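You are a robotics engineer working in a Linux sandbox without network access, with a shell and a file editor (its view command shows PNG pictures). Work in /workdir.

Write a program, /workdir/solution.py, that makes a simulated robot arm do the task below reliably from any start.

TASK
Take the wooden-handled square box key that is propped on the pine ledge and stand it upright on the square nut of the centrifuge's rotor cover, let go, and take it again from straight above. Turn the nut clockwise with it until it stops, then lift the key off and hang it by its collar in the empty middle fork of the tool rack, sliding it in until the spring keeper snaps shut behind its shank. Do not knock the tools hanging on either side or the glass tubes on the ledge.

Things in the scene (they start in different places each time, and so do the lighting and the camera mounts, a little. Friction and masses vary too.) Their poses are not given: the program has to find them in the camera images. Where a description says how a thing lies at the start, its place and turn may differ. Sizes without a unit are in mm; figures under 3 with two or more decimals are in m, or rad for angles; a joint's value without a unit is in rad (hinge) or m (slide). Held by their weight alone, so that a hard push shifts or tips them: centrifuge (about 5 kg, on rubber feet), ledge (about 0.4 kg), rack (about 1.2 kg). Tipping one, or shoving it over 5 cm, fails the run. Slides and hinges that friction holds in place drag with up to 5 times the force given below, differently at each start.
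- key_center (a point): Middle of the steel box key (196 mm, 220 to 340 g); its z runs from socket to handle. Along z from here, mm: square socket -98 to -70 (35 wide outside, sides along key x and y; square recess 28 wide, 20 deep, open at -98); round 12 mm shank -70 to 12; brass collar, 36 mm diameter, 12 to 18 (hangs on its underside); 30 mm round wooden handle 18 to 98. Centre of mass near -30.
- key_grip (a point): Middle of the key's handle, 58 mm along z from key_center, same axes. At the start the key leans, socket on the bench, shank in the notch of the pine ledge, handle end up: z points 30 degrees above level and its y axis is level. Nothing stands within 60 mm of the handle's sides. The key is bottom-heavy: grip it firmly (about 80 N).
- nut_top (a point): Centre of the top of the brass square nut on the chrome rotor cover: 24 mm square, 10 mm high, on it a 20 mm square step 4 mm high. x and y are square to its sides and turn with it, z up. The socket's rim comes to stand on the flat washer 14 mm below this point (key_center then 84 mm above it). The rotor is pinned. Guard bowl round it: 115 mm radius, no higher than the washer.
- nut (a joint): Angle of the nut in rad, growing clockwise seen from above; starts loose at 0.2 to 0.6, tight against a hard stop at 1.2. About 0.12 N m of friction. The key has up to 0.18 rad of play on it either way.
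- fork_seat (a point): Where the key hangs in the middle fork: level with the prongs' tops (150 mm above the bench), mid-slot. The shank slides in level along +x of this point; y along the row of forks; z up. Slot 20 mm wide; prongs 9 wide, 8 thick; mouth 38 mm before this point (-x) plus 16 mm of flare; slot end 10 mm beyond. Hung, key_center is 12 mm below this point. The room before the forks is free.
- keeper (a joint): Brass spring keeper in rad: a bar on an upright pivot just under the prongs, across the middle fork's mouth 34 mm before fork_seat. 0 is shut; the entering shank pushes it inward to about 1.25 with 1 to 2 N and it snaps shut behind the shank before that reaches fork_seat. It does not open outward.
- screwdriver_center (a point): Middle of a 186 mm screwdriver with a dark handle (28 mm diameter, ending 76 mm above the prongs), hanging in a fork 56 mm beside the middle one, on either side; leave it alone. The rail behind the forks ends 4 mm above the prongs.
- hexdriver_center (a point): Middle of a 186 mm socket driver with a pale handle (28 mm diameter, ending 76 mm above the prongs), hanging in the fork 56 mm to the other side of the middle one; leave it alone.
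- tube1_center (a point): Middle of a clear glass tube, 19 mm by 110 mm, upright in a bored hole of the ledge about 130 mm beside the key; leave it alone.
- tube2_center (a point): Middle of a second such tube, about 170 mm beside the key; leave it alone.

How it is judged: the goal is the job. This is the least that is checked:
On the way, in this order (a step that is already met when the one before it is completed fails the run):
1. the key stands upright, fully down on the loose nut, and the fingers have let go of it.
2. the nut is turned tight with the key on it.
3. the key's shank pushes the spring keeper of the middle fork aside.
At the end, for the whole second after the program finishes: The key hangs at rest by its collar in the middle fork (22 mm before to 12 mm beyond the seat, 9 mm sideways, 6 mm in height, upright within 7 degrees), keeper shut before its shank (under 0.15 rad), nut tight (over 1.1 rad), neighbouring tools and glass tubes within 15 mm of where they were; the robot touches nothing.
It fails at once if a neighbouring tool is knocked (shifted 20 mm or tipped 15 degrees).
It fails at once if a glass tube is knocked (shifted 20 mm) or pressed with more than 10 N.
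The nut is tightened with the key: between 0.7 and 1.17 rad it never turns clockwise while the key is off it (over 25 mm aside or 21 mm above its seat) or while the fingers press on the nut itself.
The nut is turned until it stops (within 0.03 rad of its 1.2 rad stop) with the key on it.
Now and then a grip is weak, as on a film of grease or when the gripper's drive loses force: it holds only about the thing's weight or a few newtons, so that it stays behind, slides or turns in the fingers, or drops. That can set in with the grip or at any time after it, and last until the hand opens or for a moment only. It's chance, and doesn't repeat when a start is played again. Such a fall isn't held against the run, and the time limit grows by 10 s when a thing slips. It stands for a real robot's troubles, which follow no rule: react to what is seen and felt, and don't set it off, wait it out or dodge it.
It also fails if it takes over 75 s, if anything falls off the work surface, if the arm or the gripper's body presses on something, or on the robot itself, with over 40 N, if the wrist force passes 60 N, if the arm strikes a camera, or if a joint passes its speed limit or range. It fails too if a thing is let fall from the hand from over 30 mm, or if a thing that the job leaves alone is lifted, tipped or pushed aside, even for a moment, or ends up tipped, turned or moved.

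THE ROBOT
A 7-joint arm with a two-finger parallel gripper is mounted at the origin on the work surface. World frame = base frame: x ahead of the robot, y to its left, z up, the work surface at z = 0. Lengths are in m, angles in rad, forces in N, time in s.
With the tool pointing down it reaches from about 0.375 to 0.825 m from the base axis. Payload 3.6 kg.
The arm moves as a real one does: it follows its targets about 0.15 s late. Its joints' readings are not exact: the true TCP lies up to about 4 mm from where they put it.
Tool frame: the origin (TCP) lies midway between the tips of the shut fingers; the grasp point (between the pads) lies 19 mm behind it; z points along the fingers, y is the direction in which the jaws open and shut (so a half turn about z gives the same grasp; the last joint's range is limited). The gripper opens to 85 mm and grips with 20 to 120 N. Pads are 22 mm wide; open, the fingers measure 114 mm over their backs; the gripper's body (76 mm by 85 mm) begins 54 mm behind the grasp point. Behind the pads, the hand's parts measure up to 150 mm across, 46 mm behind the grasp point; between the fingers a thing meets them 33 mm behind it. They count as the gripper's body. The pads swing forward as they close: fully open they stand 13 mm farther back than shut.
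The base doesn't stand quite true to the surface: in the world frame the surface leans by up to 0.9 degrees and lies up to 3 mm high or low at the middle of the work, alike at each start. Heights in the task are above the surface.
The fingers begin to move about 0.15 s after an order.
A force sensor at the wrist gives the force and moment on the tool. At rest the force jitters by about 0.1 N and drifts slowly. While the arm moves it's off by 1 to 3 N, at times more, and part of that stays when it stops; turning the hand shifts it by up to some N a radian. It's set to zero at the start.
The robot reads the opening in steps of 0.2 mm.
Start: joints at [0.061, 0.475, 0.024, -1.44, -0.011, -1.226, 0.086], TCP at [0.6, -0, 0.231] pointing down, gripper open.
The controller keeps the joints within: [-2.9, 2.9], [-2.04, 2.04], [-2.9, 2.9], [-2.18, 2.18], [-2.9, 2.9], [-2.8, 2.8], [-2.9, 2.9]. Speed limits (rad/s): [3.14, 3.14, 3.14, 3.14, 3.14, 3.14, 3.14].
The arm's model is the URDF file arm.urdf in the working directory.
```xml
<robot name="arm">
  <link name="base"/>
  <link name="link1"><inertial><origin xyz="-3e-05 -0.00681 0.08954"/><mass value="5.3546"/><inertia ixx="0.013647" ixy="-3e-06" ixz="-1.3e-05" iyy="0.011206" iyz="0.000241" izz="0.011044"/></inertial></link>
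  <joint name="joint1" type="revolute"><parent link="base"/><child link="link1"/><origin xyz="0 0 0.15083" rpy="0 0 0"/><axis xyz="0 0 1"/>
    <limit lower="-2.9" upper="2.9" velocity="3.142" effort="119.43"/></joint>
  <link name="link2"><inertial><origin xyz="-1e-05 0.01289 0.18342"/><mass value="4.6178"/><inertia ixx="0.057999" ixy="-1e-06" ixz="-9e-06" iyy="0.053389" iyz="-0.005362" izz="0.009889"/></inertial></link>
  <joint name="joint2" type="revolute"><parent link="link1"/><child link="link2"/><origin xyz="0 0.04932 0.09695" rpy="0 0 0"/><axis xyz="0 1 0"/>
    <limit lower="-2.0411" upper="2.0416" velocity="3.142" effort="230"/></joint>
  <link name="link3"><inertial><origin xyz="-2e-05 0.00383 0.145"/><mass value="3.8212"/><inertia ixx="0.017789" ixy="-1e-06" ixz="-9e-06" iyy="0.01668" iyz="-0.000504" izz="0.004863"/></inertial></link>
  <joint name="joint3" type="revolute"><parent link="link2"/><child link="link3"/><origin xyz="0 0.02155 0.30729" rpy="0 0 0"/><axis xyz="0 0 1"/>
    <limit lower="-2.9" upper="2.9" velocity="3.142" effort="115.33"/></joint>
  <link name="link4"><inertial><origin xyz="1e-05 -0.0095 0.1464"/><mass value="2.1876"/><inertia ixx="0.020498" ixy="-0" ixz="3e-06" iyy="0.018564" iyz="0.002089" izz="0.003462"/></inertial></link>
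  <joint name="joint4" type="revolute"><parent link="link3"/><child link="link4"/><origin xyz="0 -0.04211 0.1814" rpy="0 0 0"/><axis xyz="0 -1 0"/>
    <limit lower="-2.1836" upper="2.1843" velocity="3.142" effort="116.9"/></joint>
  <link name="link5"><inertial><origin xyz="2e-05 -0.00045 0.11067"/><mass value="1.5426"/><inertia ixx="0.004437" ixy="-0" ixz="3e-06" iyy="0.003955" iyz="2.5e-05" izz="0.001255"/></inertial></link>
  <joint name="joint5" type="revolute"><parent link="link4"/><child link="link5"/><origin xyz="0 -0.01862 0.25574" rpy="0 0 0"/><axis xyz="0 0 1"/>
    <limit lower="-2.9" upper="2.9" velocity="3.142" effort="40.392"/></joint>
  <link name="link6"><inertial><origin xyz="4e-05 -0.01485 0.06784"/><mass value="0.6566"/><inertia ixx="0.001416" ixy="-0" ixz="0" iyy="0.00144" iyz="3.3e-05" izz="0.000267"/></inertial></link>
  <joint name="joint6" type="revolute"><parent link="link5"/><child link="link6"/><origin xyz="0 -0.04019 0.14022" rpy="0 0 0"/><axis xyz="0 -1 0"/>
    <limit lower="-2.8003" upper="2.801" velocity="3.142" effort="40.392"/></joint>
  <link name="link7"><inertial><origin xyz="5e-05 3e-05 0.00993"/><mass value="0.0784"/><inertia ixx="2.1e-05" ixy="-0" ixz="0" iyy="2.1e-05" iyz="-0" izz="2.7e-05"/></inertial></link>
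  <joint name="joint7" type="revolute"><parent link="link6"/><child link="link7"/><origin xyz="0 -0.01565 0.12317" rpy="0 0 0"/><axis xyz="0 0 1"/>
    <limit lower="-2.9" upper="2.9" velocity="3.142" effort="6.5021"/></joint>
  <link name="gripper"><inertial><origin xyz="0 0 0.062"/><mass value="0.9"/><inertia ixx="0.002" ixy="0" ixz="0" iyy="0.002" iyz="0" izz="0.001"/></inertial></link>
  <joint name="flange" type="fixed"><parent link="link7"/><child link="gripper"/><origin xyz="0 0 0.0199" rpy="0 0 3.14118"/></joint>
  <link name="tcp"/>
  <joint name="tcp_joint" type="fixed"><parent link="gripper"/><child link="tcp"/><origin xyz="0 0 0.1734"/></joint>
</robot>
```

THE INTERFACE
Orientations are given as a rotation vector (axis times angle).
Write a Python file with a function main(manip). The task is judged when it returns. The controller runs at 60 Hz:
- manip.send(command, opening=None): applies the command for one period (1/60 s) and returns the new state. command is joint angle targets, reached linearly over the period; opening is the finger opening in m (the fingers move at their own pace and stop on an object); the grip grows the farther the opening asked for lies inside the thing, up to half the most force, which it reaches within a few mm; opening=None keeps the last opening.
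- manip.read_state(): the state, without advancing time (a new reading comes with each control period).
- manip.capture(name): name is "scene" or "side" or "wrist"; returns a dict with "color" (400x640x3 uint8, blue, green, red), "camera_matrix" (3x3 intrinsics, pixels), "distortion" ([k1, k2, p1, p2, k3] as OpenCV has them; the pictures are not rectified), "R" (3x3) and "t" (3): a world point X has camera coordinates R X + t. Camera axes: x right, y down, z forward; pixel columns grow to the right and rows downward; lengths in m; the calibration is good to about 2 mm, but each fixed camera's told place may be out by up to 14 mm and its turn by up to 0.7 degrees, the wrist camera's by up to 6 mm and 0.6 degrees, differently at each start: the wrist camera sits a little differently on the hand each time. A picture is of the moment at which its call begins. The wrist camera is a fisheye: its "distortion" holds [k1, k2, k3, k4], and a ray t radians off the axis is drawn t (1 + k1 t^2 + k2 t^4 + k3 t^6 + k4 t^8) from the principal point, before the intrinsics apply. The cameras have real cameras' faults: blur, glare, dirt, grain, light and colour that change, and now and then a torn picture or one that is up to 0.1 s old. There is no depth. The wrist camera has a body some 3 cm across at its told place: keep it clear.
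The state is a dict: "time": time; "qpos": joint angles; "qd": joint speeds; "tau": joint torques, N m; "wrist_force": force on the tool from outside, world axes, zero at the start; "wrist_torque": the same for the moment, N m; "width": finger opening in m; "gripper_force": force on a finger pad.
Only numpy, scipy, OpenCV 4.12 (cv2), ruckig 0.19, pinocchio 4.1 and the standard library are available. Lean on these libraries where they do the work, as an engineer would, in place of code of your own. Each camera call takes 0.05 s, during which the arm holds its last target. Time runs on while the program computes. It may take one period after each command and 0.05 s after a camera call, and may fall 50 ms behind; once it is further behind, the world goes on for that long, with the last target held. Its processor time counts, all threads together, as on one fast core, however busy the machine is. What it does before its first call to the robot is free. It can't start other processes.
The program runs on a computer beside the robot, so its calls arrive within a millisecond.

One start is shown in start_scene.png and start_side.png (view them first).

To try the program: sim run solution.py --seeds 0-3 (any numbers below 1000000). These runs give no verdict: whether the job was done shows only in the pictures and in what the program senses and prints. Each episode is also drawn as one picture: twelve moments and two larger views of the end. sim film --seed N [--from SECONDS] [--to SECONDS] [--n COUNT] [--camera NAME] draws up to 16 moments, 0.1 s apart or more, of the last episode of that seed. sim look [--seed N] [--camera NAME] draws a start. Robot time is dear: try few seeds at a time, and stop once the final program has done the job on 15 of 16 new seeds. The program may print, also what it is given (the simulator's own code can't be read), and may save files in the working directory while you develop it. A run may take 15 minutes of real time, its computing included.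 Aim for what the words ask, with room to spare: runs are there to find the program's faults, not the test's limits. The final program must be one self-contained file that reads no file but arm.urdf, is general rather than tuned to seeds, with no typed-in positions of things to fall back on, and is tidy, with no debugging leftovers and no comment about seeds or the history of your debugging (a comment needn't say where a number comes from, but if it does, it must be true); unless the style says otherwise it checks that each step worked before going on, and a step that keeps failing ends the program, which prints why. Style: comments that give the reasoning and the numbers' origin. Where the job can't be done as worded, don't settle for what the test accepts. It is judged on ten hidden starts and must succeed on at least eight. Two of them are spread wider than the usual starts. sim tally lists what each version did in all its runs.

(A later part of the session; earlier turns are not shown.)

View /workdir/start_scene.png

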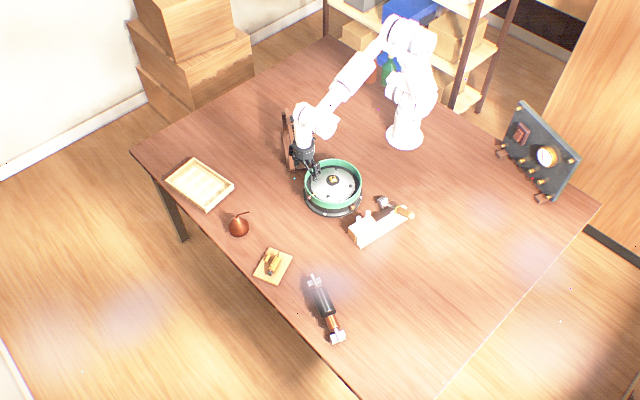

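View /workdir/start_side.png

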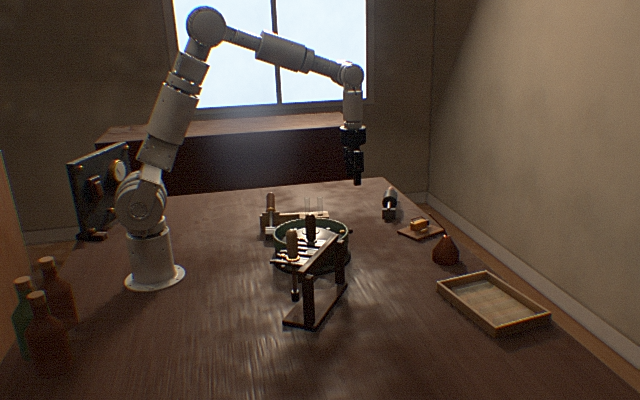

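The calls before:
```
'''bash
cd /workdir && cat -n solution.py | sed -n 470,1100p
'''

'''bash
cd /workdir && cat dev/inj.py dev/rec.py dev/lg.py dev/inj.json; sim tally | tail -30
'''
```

```text
   470	            levels, weights = np.rint((X[:, 2] - base) / rise).astype(int).tolist(), balance(angles).tolist()
   471	            for yaw in yaws:
   472	                corners = np.rint(apply(turn(z=yaw), X)[:, :2] / cell).astype(int) + pad
   473	                directions = np.rint((angles + yaw) * bins / (2 * np.pi)).astype(int) % bins
   474	                score = np.zeros_like(best)
   475	                for (i, j), weight, *kind in zip(corners.tolist(), weights, levels, directions.tolist(), tints):
   476	                    cv2.scaleAdd(match(*kind)[i:i + side, j:j + side], weight, score, score)
   477	                which[score > best] = len(poses)
   478	                np.maximum(best, score, out=best)
   479	                poses.append(turn(z=yaw) @ rest)
   480	        found = []
   481	        for _ in range(count):
   482	            i, j = np.unravel_index(best.argmax(), best.shape)
   483	            found.append((shift(*floor[i + pad, j + pad]) @ poses[which[i, j]], float(best[i, j])))
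   484	            cv2.circle(best, (int(j), int(i)), int(0.015 / cell), -9, -1)
   485	        return found
   486	
   487	    def find(self, views, shape, rests, yaws, centre, half, spread):
   488	        """The place whose search score and fitted support add up highest, and that sum."""
   489	        fits = [(self.fit(views, Body(shape, pose, spread), 3), score)
   490	                for pose, score in self.search(views, shape, rests, yaws, centre, half, 3)]
   491	        return max(((body, body.support + score) for body, score in fits), key=lambda f: f[1])
   492	
   493	    def square_turn(self, view, centre):
   494	        """The nut's sides as a complex number: its angle is four times their heading, and its
   495	        size, up to 1, says how clearly the edges 8 to 18 mm from centre form a square."""
   496	        x, y = np.mgrid[-22:22.1:0.5, -22:22.1:0.5] * MM
   497	        image = view.sample(view.pixels(apply(inv(self.camera(view)), centre + np.dstack([x, y, 0 * x]))))
   498	        image = cv2.GaussianBlur(image, (0, 0), 1.5)
   499	        g = (cv2.Sobel(image, -1, 0, 1) + 1j * cv2.Sobel(image, -1, 1, 0))[abs(np.hypot(x, y) - 0.013) < 0.005]
   500	        return np.sum(g ** 4 / (abs(g) ** 2 + 1e-9)) / (np.sum(abs(g) ** 2) + 1e-9)
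   501	
   502	
   503	# ---------------------------------------------------------------- the arm
   504	
   505	RATE = 60
   506	GRASP_POINT = np.array([0, 0, -19 * MM])
   507	SENSOR = np.array([0, 0, -0.19])        # the point moments are about, from trial touches on the nut
   508	
   509	
   510	def tool_pose(point, yaw, lean=0.0):
   511	    """The tool with its grasp point at point and its camera side towards yaw. A lean above zero
   512	    tips the fingers from straight down towards the camera side."""
   513	    return shift(*point) @ turn(z=yaw) @ turn(y=-lean) @ turn(x=np.pi) @ shift(*-GRASP_POINT)
   514	
   515	
   516	def ease(u):
   517	    """Minimum-jerk progress: peak speed 1.875 and peak acceleration 5.77 for a unit move."""
   518	    u = np.clip(u, 0, 1)
   519	    return u ** 3 * (10 - 15 * u + 6 * u * u)
   520	
   521	
   522	class Arm:
   523	    # The controller's limits less a margin. Joints 4 and 6 stay bent one way, clear of their
   524	    # singularities, and joint 6 not so far that the camera nears the forearm.
   525	    LOW = np.array([-2.8, -1.9, -2.8, -2.12, -2.8, -2.35, -2.8])
   526	    HIGH = np.array([2.8, 1.9, 2.8, -0.25, 2.8, -0.2, 2.8])
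   527	    JOINT_SPEED = 2.4
   528	
   529	    def __init__(self, manip, model):
   530	        self.manip, self.model, self.data = manip, model, model.createData()
   531	        self.tcp = model.getFrameId("tcp")
   532	        self.state = manip.read_state()
   533	        self.q = np.array(self.state["qpos"])
   534	        self.zero = np.zeros(6)
   535	        self.thickness = 0.03                       # of the part being gripped
   536	        self.last_firm = self.last_held = self.q    # the joints when the grip was last so
   537	
   538	    def fk(self, q):
   539	        pin.framesForwardKinematics(self.model, self.data, np.asarray(q, float))
   540	        return self.data.oMf[self.tcp].homogeneous.copy()
   541	
   542	    def ik(self, T, seed):
   543	        """Newton's method with joint 3 held at the seed's value; None if it finds nothing."""
   544	        q, free = np.array(seed, float), [0, 1, 3, 4, 5, 6]
   545	        for _ in range(25):
   546	            error = difference(T, self.fk(q))
   547	            if abs(error).max() < 2e-5:
   548	                return q
   549	            J = pin.computeFrameJacobian(self.model, self.data, q, self.tcp, pin.LOCAL_WORLD_ALIGNED)[:, free]
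   550	            step = np.linalg.solve(J.T @ J + 1e-6 * np.eye(6), J.T @ error)
   551	            q[free] += step / max(1, abs(step).max() / 0.5)
   552	        return None
   553	
   554	    def allowed(self, q, margin):
   555	        return q is not None and np.all(q > self.LOW + margin) and np.all(q < self.HIGH - margin)
   556	
   557	    def postures(self, poses, after):
   558	        """(joints, index into poses) for the ways to reach one of the poses, the handiest first.
   559	        Swinging the elbow (joint 3) gets round the gap in joint 7's range. The poses that
   560	        after(pose) lists must be in reach from there."""
   561	        found = []
   562	        for index, T in enumerate(poses):
   563	            bearing = heading(apply(T, (0, 0, -0.3)))
   564	            for swing in (0, 0.5, -0.5, 1.0, -1.0):
   565	                q = self.ik(T, [bearing - 0.7 * swing, 0.4, swing, -1.5, 0, -1.2,
   566	                                bearing - heading(T[:3, 1]) - np.pi / 2])
   567	                if q is None:
   568	                    continue
   569	                q[6] = wrap(q[6])
   570	                if self.allowed(q, 0.04) and all(self.allowed(self.ik(A, q), 0.02) for A in after(T)):
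   571	                    cramped = np.maximum(0.35 - np.minimum(q - self.LOW, self.HIGH - q), 0).sum()
   572	                    found.append((abs(q - self.q).max() + abs(swing) + 2 * cramped, q, index))
   573	        return [f[1:] for f in sorted(found, key=lambda f: f[0])]
   574	
   575	    @property
   576	    def target(self):
   577	        return self.fk(self.q)
   578	
   579	    @property
   580	    def pose(self):
   581	        return self.fk(self.state["qpos"])
   582	
   583	    @property
   584	    def wrench(self):
   585	        return np.r_[self.state["wrist_force"], self.state["wrist_torque"]] - self.zero
   586	
   587	    @property
   588	    def holding(self):
   589	        """The pads sink up to 2 mm into what they hold."""
   590	        return abs(self.state["width"] - self.thickness) < 0.004
   591	
   592	    @property
   593	    def firm(self):
   594	        """A sound grip reads about 60 N."""
   595	        return self.holding and self.state["gripper_force"] > 48
   596	
   597	    def send(self, q, opening=None):
   598	        self.q = q
   599	        self.state = self.manip.send(q, opening)
   600	        if self.holding:
   601	            self.last_held = self.state["qpos"]
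   602	        if self.firm:
   603	            self.thickness = 0.03                       # of the part being gripped
   604	        self.last_firm = self.state["qpos"]
   605	
   606	    def servo(self, T):
   607	        q = self.ik(T, self.q)
   608	        if not self.allowed(q, -0.05):
   609	            raise Failed("a move left the arm's reach")
   610	        start, ticks = self.q, int(abs(q - self.q).max() * RATE / self.JOINT_SPEED) + 1
   611	        for k in range(1, ticks + 1):
   612	            self.send(start + (q - start) * k / ticks)
   613	
   614	    def wait(self, seconds, opening=None):
   615	        for _ in range(max(1, round(seconds * RATE))):
   616	            self.send(self.q, opening)
   617	
   618	    def settle(self):
   619	        """Waits out the arm's lag and its creep afterwards."""
   620	        self.wait(0.25)
   621	        for _ in range(30):
   622	            if abs(np.array(self.state["qd"])).max() < 0.012:
   623	                break
   624	            self.send(self.q)
   625	
   626	    def feel(self):
   627	        """The wrench, averaged over a few readings."""
   628	        readings = []
   629	        for _ in range(5):
   630	            self.send(self.q)
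   631	            readings.append(self.wrench)
   632	        return np.mean(readings, axis=0)
   633	
   634	    def tare(self):
   635	        self.zero = self.zero + self.feel()
   636	
   637	    def moment_about(self, point, wrench):
   638	        return wrench[3:] - np.cross(point - apply(self.pose, SENSOR), wrench[:3])
   639	
   640	    def line(self, T, speed=0.25, stop=None):
   641	        """Moves straight to T. If stop() comes true on the way, halts there and returns False."""
   642	        start = self.target
   643	        step = difference(T, start)
   644	        length = max(np.linalg.norm(step[:3]), 0.15 * np.linalg.norm(step[3:]))
   645	        ticks = int(RATE * max(1.875 * length / speed, np.sqrt(5.77 * length / 1.5), 0.15))
   646	        for k in range(1, ticks + 1):
   647	            self.servo(nudge(start, step * ease(k / ticks)))
   648	            if stop and stop():
   649	                self.servo(self.pose)
   650	                return False
   651	        return True
   652	
   653	    def press(self, direction, distance, force):
   654	        """Creeps along direction until something pushes back with force and keeps doing so, which
   655	        a graze does not. Through the arm's 0.15 s lag, 12 mm/s overshoots by 2 mm, or about 10 N."""
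   656	        start, speed = self.target, 0.012
   657	        for k in range(int(distance / speed * RATE) + 10):
   658	            self.servo(shift(*direction * min(distance, speed * k / RATE)) @ start)
   659	            if -self.wrench[:3] @ direction > force:
   660	                self.wait(0.2)
   661	                if -self.feel()[:3] @ direction > force:
   662	                    return True
   663	        return False
   664	
   665	    def plan(self, goal, via, accel):
   666	        """Joint targets that take the TCP through the via points to the posture goal, or None.
   667	        Each leg begins before the last has ended, which rounds the corners. The hand turns on
   668	        the longest level leg, the way the joints themselves would take it."""
   669	        origin = self.target[:3, 3]
   670	        legs = np.diff([origin, *via, self.fk(goal)[:3, 3]], axis=0)
   671	        times = np.sqrt(5.77 * np.linalg.norm(legs, axis=1) / accel) + 0.01
   672	        main = 1 + np.linalg.norm(legs[1:-1, :2], axis=1).argmax()
   673	        times[main] = max(times[main], 1.875 * abs(goal - self.q).max() / self.JOINT_SPEED, 0.4)
   674	        starts = np.r_[0, np.cumsum(times[:-1] - 0.45 * np.minimum(times[:-1], times[1:]))]
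   675	        knots = np.linspace(0, starts[-1] + times[-1], 30)
   676	        path, bend = [], 0
   677	        for t in knots:
   678	            done = ease((t - starts) / times)
   679	            straight = self.q + (goal - self.q) * done[main]
   680	            q = self.ik(frame(self.fk(straight)[:3, :3], origin + done @ legs), straight + bend)
   681	            if not self.allowed(q, -0.05):
   682	                return None
   683	            path.append(q)
   684	            bend = q - straight
   685	        spline = CubicSpline(knots, path, bc_type="clamped")
   686	        stretch = max(1, abs(spline(knots, 1)).max() / self.JOINT_SPEED)
   687	        return spline(np.linspace(0, knots[-1], int(knots[-1] * stretch * RATE) + 2)[1:])
   688	
   689	    def route(self, poses, height, via=(), after=lambda T: (), accel=2.5):
   690	        """(joint targets, index) to the handiest of the poses, crossing with the TCP no lower than
   691	        height and passing the (x, y) points via; None if there is no way."""
   692	        for goal, index in self.postures(poses, after):
   693	            start, end = self.target[:3, 3], poses[index][:3, 3]
   694	            points = [np.r_[start[:2], max(start[2], height)], *(np.r_[p[:2], height] for p in via),
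   695	                      np.r_[end[:2], max(end[2], height)]]
   696	            path = self.plan(goal, points, accel)
   697	            if path is not None:
   698	                return path, index
   699	        return None
   700	
   701	    def follow(self, route):
   702	        if route is None:
   703	            raise Failed("the arm has no way to where it must go")
   704	        for q in route[0]:
   705	            self.send(q)
   706	        return route[1]
   707	
   708	    def travel(self, *args, **kwargs):
   709	        return self.follow(self.route(*args, **kwargs))
   710	
   711	    def grip(self):
   712	        """Shuts the fingers as hard as they go and waits until they stop."""
   713	        self.wait(0.3, 0.0)
   714	        for _ in range(15):
   715	            before = self.state["width"]
   716	            self.wait(0.07)
   717	            if abs(self.state["width"] - before) < 0.3 * MM:
   718	                break
   719	        self.wait(0.05)
   720	
   721	    def release(self, opening):
   722	        for _ in range(2 * RATE):
   723	            self.send(self.q, opening)
   724	            if self.state["width"] > 0.044:
   725	                return
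   726	        raise Failed("the fingers did not open")
   727	
   728	
   729	# ---------------------------------------------------------------- the job
   730	
   731	OPEN, NARROW = 0.065, 0.05
   732	CLEAR = 0.26            # TCP height that clears the hanging tools, whose tops are at 0.226
   733	ALL_CLEAR = 0.32        # and the key standing on the nut, whose top is at 0.287
   734	SEATED = shift(z=0.084)  # key_center above nut_top
   735	STAND_OFF = shift(z=-0.07)
   736	TOP_HOLD = 0.076        # gripped here from above, the handle ends 11 mm short of the palm
   737	
   738	# Spreads for Body. A thing on the bench may lean 0.9 degrees with it and lie a few mm high or low.
   739	ON_BENCH = (0.01, 0.01, 0.006, 0.012, 0.012, 0.1)
   740	LYING = (0.01, 0.01, 0.005, 0.025, 0.025, 0.1)
   741	ON_END = (0.01, 0.01, 0.006, 0.02, 0.02, 0.3)
   742	PROPPED = (0.01, 0.01, 0.01, 0.1, 0.1, 0.1)
   743	PUT_BACK = (0.005, 0.005, 0.002, 0.02, 0.02, 0.05)
   744	SEEN_BEFORE = (0.0025, 0.0025, 0.0012, 0.006, 0.006, 0.006)
   745	IN_HAND = (0.0015, 0.0015, 0.0015, 0.012, 0.025, 0.012)
   746	SLIPPED = (0.005, 0.0015, 0.005, 0.03, 0.08, 0.03)
   747	
   748	# Places for the camera from which the right, the middle and the left of the bench within the
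   749	# arm's reach can be seen: (x, y, yaw).
   750	RIGHT, MIDDLE, LEFT = (0.47, -0.32, -0.55), (0.58, 0.0, 0.0), (0.47, 0.37, -1.57)
   751	ALL_ROUND = np.arange(0, 2 * np.pi, 0.1)
   752	
   753	
   754	class Job:
   755	    def __init__(self, manip, model):
< truncated lines 287-389 >
...oks agree."""
   859	        for attempt in range(4):
   860	            before = key.pose
   861	            # A fallen key's height is unknown until it has been seen from a second place.
   862	            overhead = (self.fallen and attempt == 0) or not self.poise(before)
   863	            if overhead:
   864	                aside = before[:2, 3] + 0.07 * unit(before[:2, 3] - view.told[:2, 3])
   865	                views = [view, self.look_down(*aside, heading(aside) - 0.5)]
   866	            else:
   867	                views = [view, self.look()]
   868	            view = views[-1]
   869	            key, merit = self.sight_key(views, before[:2, 3], 0.1)
   870	            self.say(f"key {key.pose[:3, 3]} {key.pose[:3, 2]} merit {merit:.2f} support {key.support:.2f} gap {gap(key.pose, before):.3f}")
   871	            if merit < 0.95:
   872	                return False
   873	            if gap(key.pose, before) < 0.02 and (attempt or not overhead):
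   874	                self.key = key.pose
   875	                return True
   876	        return False
   877	
   878	    def find_key(self, vantages):
   879	        """Finds the leaning or lying key and leaves the hand poised to take it. Real sightings
   880	        have a merit of 1.1 to 1.7, down to 0.9 in glare, and chance ones up to 1.1. So when the
   881	        key could be anywhere, the doubtful ones are followed up last."""
   882	        doubtful = []
   883	        for vantage in vantages:
   884	            view = vantage if isinstance(vantage, View) else self.look_down(*vantage)
   885	            key, merit = self.sight_key([view], view.told[:2, 3], 0.25)
   886	            self.say(f"key? {key.pose[:3, 3]} {key.pose[:3, 2]} merit {merit:.2f} support {key.support:.2f}")
   887	            if merit < 1.1 and self.fallen:
   888	                doubtful.append((merit, view, key))
   889	            elif self.confirm_key(view, key):
   890	                return
   891	        if not any(self.confirm_key(view, key) for _, view, key in sorted(doubtful, key=lambda d: -d[0])[:2]):
   892	            raise Failed("could not find the key")
   893	
   894	    def find_fallen_key(self):
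   895	        """Looks round where the key left the hand. If it was upright it may have landed on end."""
   896	        arm, scene = self.arm, self.scene
   897	        weakened = fell = self.key
   898	        if self.held is not None:
   899	            weakened, fell = (arm.fk(q) @ self.held for q in (arm.last_firm, arm.last_held))
   900	        self.seated, self.held = False, None
   901	        arm.release(NARROW)
   902	        place = (weakened + fell)[:2, 3] / 2
   903	        yaw = heading(place)
   904	        if upright(fell):
   905	            height = 0.098
   906	            x, y, _ = apply(inv(self.rack), fell[:3, 3])
   907	            if np.linalg.norm((fell - self.nut)[:2, 3]) < 0.02:
   908	                height = (self.nut @ SEATED)[2, 3]
   909	            elif x > -0.06 and abs(y) < 0.02:
   910	                height, yaw = self.rack[2, 3] - 0.012, heading(self.rack[:3, 0])
   911	            # An upright key shows its whole length only to a camera that is off to one side.
   912	            view = self.look_down(*fell[:2, 3] - 0.1 * turn(z=yaw)[:2, 0], yaw, ALL_CLEAR, ALL_CLEAR)
   913	            key = max((scene.fit([view], Body(KEY, shift(*fell[:2, 3], height) @ turn(z=a), ON_END), 7)
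   914	                       for a in np.arange(3) * np.pi / 6), key=lambda body: body.support)
   915	            self.say(f"standing? {key.pose[:3, 3]} {key.support:.2f}")
   916	            if key.support > 0.42:
   917	                self.key = key.pose
   918	                return
   919	            first = view
   920	        else:
   921	            first = (*place, yaw - 0.5)
   922	        self.fallen = True
   923	        others = sorted([RIGHT, MIDDLE, LEFT], key=lambda v: np.linalg.norm(v[:2] - place))
   924	        self.find_key([first, (*weakened[:2, 3], yaw - 1.3, ALL_CLEAR), *others])
   925	
   926	    def refind_key(self):
   927	        """A key that was put back lies within a few mm of where it was taken."""
   928	        key = self.scene.fit([self.look()], Body(KEY, self.key, PUT_BACK), 6)
   929	        self.say(f"refind {key.support:.2f} {gap(key.pose, self.key):.3f}")
   930	        if key.support < 0.4:
   931	            raise Dropped("the key is no longer where it lay")
   932	        self.key = key.pose
   933	
   934	    @staticmethod
   935	    def hold(held):
   936	        """Where along the key the pads are."""
   937	        return apply(inv(held), GRASP_POINT)[2]
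   938	
   939	    def see_held(self, view, spread=IN_HAND):
   940	        """Updates the key's pose in the hand. A slip lets it slide out along its length and
   941	        swing about the pads; one of those poses is believed only if it fits clearly better."""
   942	        if not self.arm.holding:
   943	            raise Dropped("the key fell from the hand")
   944	        pads, hold = shift(*GRASP_POINT), self.hold(self.held)
   945	        key = self.scene.fit([view], Body(KEY, self.held, spread, True, hold), 3)
   946	        swings = np.radians([-8, -4, 0, 4, 8] if self.held[2, 2] < -0.98 else np.arange(-60, 11, 5))
   947	        guesses = [Body(KEY, pads @ turn(y=a) @ inv(pads) @ self.held @ shift(z=-slide), SLIPPED, True, hold + slide)
   948	                   for a in swings for slide in np.arange(0, np.clip(0.112 - hold, 0.001, 0.06), 0.008)]
   949	        other = self.scene.best_fit([view], guesses, 3)
   950	        self.say(f"held {key.support:.2f} {difference(key.pose, self.held) * 1e3} other {other.support:.2f} gap {gap(other.pose, key.pose):.3f}")
   951	        if other.support > key.support + (0.08 if self.arm.firm else 0) and gap(other.pose, key.pose) > 0.004:
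   952	            self.say("the key has moved in the fingers")
   953	            key = other
   954	        self.held = key.pose
   955	        return key
   956	
   957	    def clearance(self, T, opening, bench=0.0):
   958	        """Room between the hand at T, taken as a cluster of balls, and the things around it."""
   959	        w = opening / MM / 2
   960	        balls = [(0, 0, -100, 45), (0, 0, -170, 45), (0, 0, -240, 50), (0, 0, -316, 65)]
   961	        for side in (-1, 1):
   962	            balls += [(x, side * y, -6, 4) for x in (-7, 7) for y in (19, w + 4)]
   963	            balls += [(0, side * (w + 4), -26, 11), (0, side * (w + 12), -62, 24)]
   964	        balls = np.vstack([np.array(balls) * MM, np.r_[self.told_mount[:3, 3], 0.022]])
   965	        centres = apply(T, balls[:, :3])
   966	        things = [(self.rack, RACK_BULK), (self.nut, BOWL_BULK), (self.ledge, LEDGE_BULK)]
   967	        room = [solid.distance(apply(inv(pose), centres)) for pose, bulk in things if pose is not None
   968	                for solid in bulk]
   969	        return (np.min(room + [centres[:, 2] - bench], axis=0) - balls[:, 3]).min()
   970	
   971	    # ------------------------------------------------------------ taking the key
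   972	
   973	    def side_grasps(self, key):
   974	        """The (tool pose, opening) pairs that straddle the key and have room, best first, one for
   975	        each way of holding it. The camera is on the socket's side, from where it sees the whole
   976	        key. Fingers 50 degrees off the key's axis at mid-handle keep its end off the palm and
   977	        leave the hand high once the key is upright. The other ways, the shank near the centre of
   978	        mass among them, are for a key that has fallen close to something."""
   979	        axis = key[:3, 2]
   980	        pitch = np.arcsin(axis[2])
   981	        bench = min(key[2, 3] - leaning(np.degrees(pitch))[2, 3], 0.008)
   982	        for slant, hold in [(50, 0.052), (50, 0.074), (65, 0.052), (65, 0.074), (70, -0.022), (80, 0.052), (85, -0.022)]:
   983	            centred = tool_pose(apply(key, (0, 0, hold)), heading(-axis), np.pi / 2 - np.radians(slant) - pitch)
   984	            for depth, opening in itertools.product((0.016, 0.011, 0.007), (OPEN, NARROW)):
   985	                T = centred @ shift(z=depth + GRASP_POINT[2])     # the fingertips reach depth past the axis
   986	                if min(self.clearance(pose, opening, bench) for pose in (T, T @ STAND_OFF)) > 0.002:
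   987	                    yield T, opening
   988	                    break
   989	
   990	    def poise(self, key):
   991	        """Brings the open hand to just before a side grasp; False if there is none."""
   992	        arm = self.arm
   993	        for grasp, opening in self.side_grasps(key):
   994	            near = np.linalg.norm((grasp @ STAND_OFF - arm.target)[:2, 3]) < 0.03
   995	            route = arm.route([grasp @ STAND_OFF], 0 if near else CLEAR,
   996	                              after=lambda T: [T @ inv(STAND_OFF), shift(z=0.15) @ T])
   997	            if route:
   998	                arm.send(arm.q, opening)
   999	                arm.follow(route)
  1000	                return True
  1001	        return False
  1002	
  1003	    def close_on_key(self, grasp, opening):
  1004	        """Moves in and grips. A weak drive shows at once in the pads' force."""
  1005	        arm = self.arm
  1006	        start = arm.target
  1007	        arm.thickness = 0.03 if self.hold(inv(grasp) @ self.key) > 0 else 0.012
  1008	        arm.tare()
  1009	        reached = arm.line(grasp, stop=lambda: np.linalg.norm(arm.wrench[:3]) > 12)
  1010	        self.held = None
  1011	        if reached:
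  1012	            arm.wait(0.15)
  1013	            arm.grip()
  1014	            if arm.firm:
  1015	                # The pads centre the handle between them and square it to their faces.
  1016	                held = inv(arm.pose) @ self.key
  1017	                axis = held[:3, 2]
  1018	                held[:3, :3] = pin.exp3(np.cross(axis, unit(axis * (1, 0, 1)))) @ held[:3, :3]
  1019	                held[1, 3] = 0
  1020	                self.held = held
  1021	                return
  1022	        weak = arm.holding
  1023	        arm.release(opening)
  1024	        arm.line(start)
  1025	        raise Retry("the grip is weak") if weak else Dropped("the fingers missed the handle")
  1026	
  1027	    def pick(self):
  1028	        """Takes the leaning or lying key from the side and lifts it just off its rest."""
  1029	        arm = self.arm
  1030	        start = arm.target
  1031	        grasps = [(T, opening) for T, opening in self.side_grasps(self.key)
  1032	                  if gap(T @ STAND_OFF, start) < 0.025]
  1033	        if not grasps and self.poise(self.key):
  1034	            return self.pick()
  1035	        if not grasps:
  1036	            raise Failed("the key lies where the hand has no room to take it")
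  1037	        grasp, opening = grasps[0]
  1038	        arm.send(arm.q, opening)
  1039	        self.close_on_key(grasp, opening)
  1040	        arm.line(shift(z=0.012) @ grasp)
  1041	        arm.settle()
  1042	        # Borne by the hand alone, the key pulls with 2.2 N or more at its centre of mass. The
  1043	        # moment of that shows it more surely than the force, which the move leaves 1 N out.
  1044	        wrench, pads = arm.feel(), apply(arm.pose, GRASP_POINT)
  1045	        per_newton = np.cross(apply(arm.pose @ self.held, (0, 0, -0.03)) - pads, -UP)
  1046	        moment = arm.moment_about(pads, wrench) @ unit(per_newton)
  1047	        self.say(f"lifted {wrench[2]:.2f} moment {moment / np.linalg.norm(per_newton):.2f}")
  1048	        if not (arm.firm and wrench[2] < -1 and moment > 1.8 * np.linalg.norm(per_newton) - 0.05 - 0.1 * (self.hold(self.held) < 0)):
  1049	            arm.line(grasp, 0.05, stop=lambda: arm.wrench[2] > 8)
  1050	            arm.wait(0.15)
  1051	            arm.release(opening)
  1052	            arm.line(start)
  1053	            self.held = None
  1054	            raise Retry("the key did not come up with the hand")
  1055	        # A key that has fallen under the forks is drawn out before it is raised.
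  1056	        ends = apply(inv(self.rack) @ self.key, [(0, 0, -0.098), (0, 0, 0.098)])
  1057	        if abs(ends[:, 1]).min() < 0.12 and -0.085 < ends[:, 0].max() < 0.1 and ends[:, 2].max() < 0:
  1058	            arm.line(shift(*self.rack[:3, 0] * (-0.085 - ends[:, 0].max())) @ arm.target, 0.15)
  1059	        self.say("took the key from the side")
  1060	
  1061	    def take_from_above(self):
  1062	        """Looks at the upright key from just over it, then grips the end of its handle."""
  1063	        arm, scene = self.arm, self.scene
  1064	        top = apply(self.key, (0, 0, 0.098))
  1065	        near_rack = np.linalg.norm(top[:2] - self.rack[:2, 3]) < 0.15
  1066	        # Joint 7 starts near zero, with room for the whole turn. By the rack the jaws open along
  1067	        # the slot, away from the tools on either side.
  1068	        yaw = heading(self.rack[:3, 0]) - np.pi / 2 if near_rack else heading(top) - 0.1
  1069	        opening = NARROW if near_rack else OPEN
  1070	        arm.send(arm.q, opening)
  1071	        arm.travel([tool_pose(top + 0.05 * UP, yaw)], max(top[2] + 0.03, CLEAR),
  1072	                   after=lambda T: [shift(z=-0.075) @ T])
  1073	        view = self.look()
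  1074	        if self.seated:
  1075	            # The hand has to turn about the nut's axis, which the bowl's circles give best.
  1076	            key = Body(KEY, self.key, (0.001, 0.001, 0.001, 0.005, 0.005, 0.05))
  1077	            bowl = scene.fit([view], Body(BOWL, self.nut, SEEN_BEFORE), 4, [key])
  1078	            key.pose = key.prior = axis = bowl.pose @ SEATED @ turn(z=heading((inv(bowl.pose) @ self.key)[:3, 0]))
  1079	            scene.fit([view], key, 2)
  1080	        else:
  1081	            key = scene.fit([view], Body(KEY, self.key, (0.004, 0.004, 0.003, 0.01, 0.01, 0.2)), 6)
  1082	            axis = key.pose
  1083	        self.say(f"standing {key.support:.2f} {difference(key.pose, axis) * 1e3}")
  1084	        if key.support < 0.28:
  1085	            self.held = None
  1086	            raise Dropped("the key is not standing where it was left")
  1087	        self.key = key.pose
  1088	        self.close_on_key(axis @ turn(z=-heading(axis[:3, 0])) @ tool_pose((0, 0, TOP_HOLD), yaw), opening)
  1089	        self.say("took the key from above")
  1090	
  1091	    def lift_off(self):
  1092	        """Raises the upright key straight up, far enough to leave it behind if it does not come."""
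  1093	        arm = self.arm
  1094	        start = arm.target
  1095	        free = arm.line(shift(z=0.045) @ start, 0.12, stop=lambda: arm.wrench[2] < -25 or not arm.firm)
  1096	        arm.wait(0.25)
  1097	        if not arm.holding:
  1098	            raise Dropped("the key stayed behind")
  1099	        if not (free and arm.firm):
  1100	            arm.line(start, 0.08, stop=lambda: arm.wrench[2] > 8)
```

```text
import sys,json; sys.path.insert(0,'/workdir/dev')
import rec,numpy as np
def hook(p,S):
    specs=json.load(open('/workdir/dev/inj.json')); st=p.read_state()
    send=p.send; z=dict(t0=None,cmd=0.085,spec=None)
    def s2(q,o=None):
        if o is not None: z['cmd']=o
        if z['spec'] is None and p.log:
            i=str(abs(int(p.log[0]['qpos'][0]*1e7))%100000); z['spec']=sp=specs.get(i,specs['*']); name=sp[0]; f=getattr(S.Job,name)
            def w(self,*a,**k):
                if z['t0'] is None: z['t0']=p.log[-1]['time']+sp[1]; print('INJECT',sp,'at',round(z['t0'],1))
                return f(self,*a,**k)
            setattr(S.Job,name,w)
        if z['t0'] is not None and z['t0']<=p.log[-1]['time']<z['t0']+z['spec'][3] and z['cmd']==0: return send(q,z['spec'][2])
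        return send(q,z['cmd'])
    p.send=s2
def main(manip): rec.main(manip,hook)
import sys,pickle,traceback,copy,importlib.util,numpy as np
spec=importlib.util.spec_from_file_location('sol','/workdir/solution.py'); S=importlib.util.module_from_spec(spec); spec.loader.exec_module(S)
np.set_printoptions(precision=3,suppress=True,linewidth=200)
class P:
    def __init__(s,m): s.m=m; s.log=[]; s.caps=[]
    def send(s,q,o=None):
        st=s.m.send(q,o); s.log.append(dict(st,cmd=np.array(q),open=o)); return st
    def read_state(s): return s.m.read_state()
    def capture(s,n):
        c=s.m.capture(n); s.caps.append(c); return c
def main(manip,hook=None):
    p=P(manip)
    if hook: hook(p,S)
    p.x=0; fits=[]; views=[]
    f0=S.Scene.fit; v0=S.View.__init__; m0=S.Scene.measure
    def fit(self,views_,body,*a,**k):
        p0=body.pose.copy(); r=f0(self,views_,body,*a,**k)
        for view in views_: fits.append(dict(view=view.idx,name={id(S.KEY):'key',id(S.RACK):'rack'}.get(id(body.shape),'bowl'),held=body.held,p0=p0,pose=body.pose.copy(),prior=body.prior,spread=body.spread,mount=self.mount.copy(),support=body.support,slack=view.slack.copy(),cal=k.get('calibrate',False),nv=len(views_)))
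        return r
    def vinit(self,shots,mount,width):
        v0(self,shots,mount,width); self.idx=len(views); views.append(dict(shots=shots,mount=mount,width=width,time=p.log[-1]['time']))
    S.Scene.fit=fit; S.View.__init__=vinit
    try: S.main(p)
    except Exception: traceback.print_exc(file=sys.stdout)
    finally:
        n=f"/workdir/data/r_{abs(int(p.log[0]['qpos'][0]*1e7))%100000}.pkl"; print(n,'end',round(p.log[-1]['time'],1))
        for v in views:
            a=np.median([s['color'] for s in v['shots']],0).astype(np.uint8); v['shots']=[dict(s,color=a) for s in v['shots']]
        pickle.dump(dict(log=p.log,views=views,fits=fits),open(n,'wb'))
from rv import *
d=load(sys.argv[1]); a,b,st=float(sys.argv[2]),float(sys.argv[3]),int(sys.argv[4]) if len(sys.argv)>4 else 4
m=pin.buildModelFromUrdf('/workdir/arm.urdf'); dd=m.createData()
def fk(q): pin.framesForwardKinematics(m,dd,np.array(q)); return dd.oMf[m.getFrameId('tcp')].homogeneous.copy()
L=[l for l in d['log'] if a<=l['time']<=b]; p0=fk(L[0]['qpos'])[:3,3]
np.set_printoptions(precision=2,floatmode='fixed')
for l in L[::st]: print('%.2f'%l['time'],'pos',(fk(l['qpos'])[:3,3]-p0)*1e3,'cmd',(fk(l['cmd'])[:3,3]-p0)*1e3,'q7 %.3f %.3f'%(l['qpos'][6],l['cmd'][6]),l['wrist_force'],l['wrist_torque'],'w %.1f g %.0f'%(l['width']*1e3,l['gripper_force']))
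{"*":["carry_to_nut",1.2,0.032,0.3],
"69491":["carry_to_nut",1.35,0.032,0.3],
"69684":["stand",2.5,0.032,0.3],
"69473":["hang",0.45,0.032,0.3],
"69355":["carry_to_nut",0.9,0.0302,0.8],
"69618":["hang",0.45,0.032,0.3],
"69283":["carry_to_nut",0.75,0.032,0.3]}
version 1, dev/probe0.py: 1 runs, on seeds 0; peak wrist force 0 N, highest fall 0 mm, largest shift of a thing to be left alone 0 mm
version 2, dev/probe1.py: 3 runs, on seeds 0-2; peak wrist force 3 N, highest fall 0 mm, largest shift of a thing to be left alone 0 mm
version 3, dev/probe2.py: 1 runs, on seeds 1; peak wrist force 4 N, highest fall 0 mm, largest shift of a thing to be left alone 0 mm
version 4, dev/probe1.py: 12 runs, on seeds 2-13; peak wrist force 2 N, highest fall 0 mm, largest shift of a thing to be left alone 0 mm
version 5, dev/rec.py: 7 runs, on seeds 0-3,6,9,11; peak wrist force 23 N, highest fall 1 mm, largest shift of a thing to be left alone 2 mm
version 6, dev/rec.py: 16 runs, on seeds 0,3,9,11,20-31; peak wrist force 18 N, highest fall 0 mm, largest shift of a thing to be left alone 4 mm
version 7, dev/hint.py: 2 runs, on seeds 3,11; peak wrist force 10 N, highest fall 0 mm, largest shift of a thing to be left alone 2 mm
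version 8, dev/inj.py: 17 runs, on seeds 1,3,6,11,20,23-26,28-30; peak wrist force 17 N, highest fall 162 mm, largest shift of a thing to be left alone 4 mm
The program as it stands hasn't run.
```

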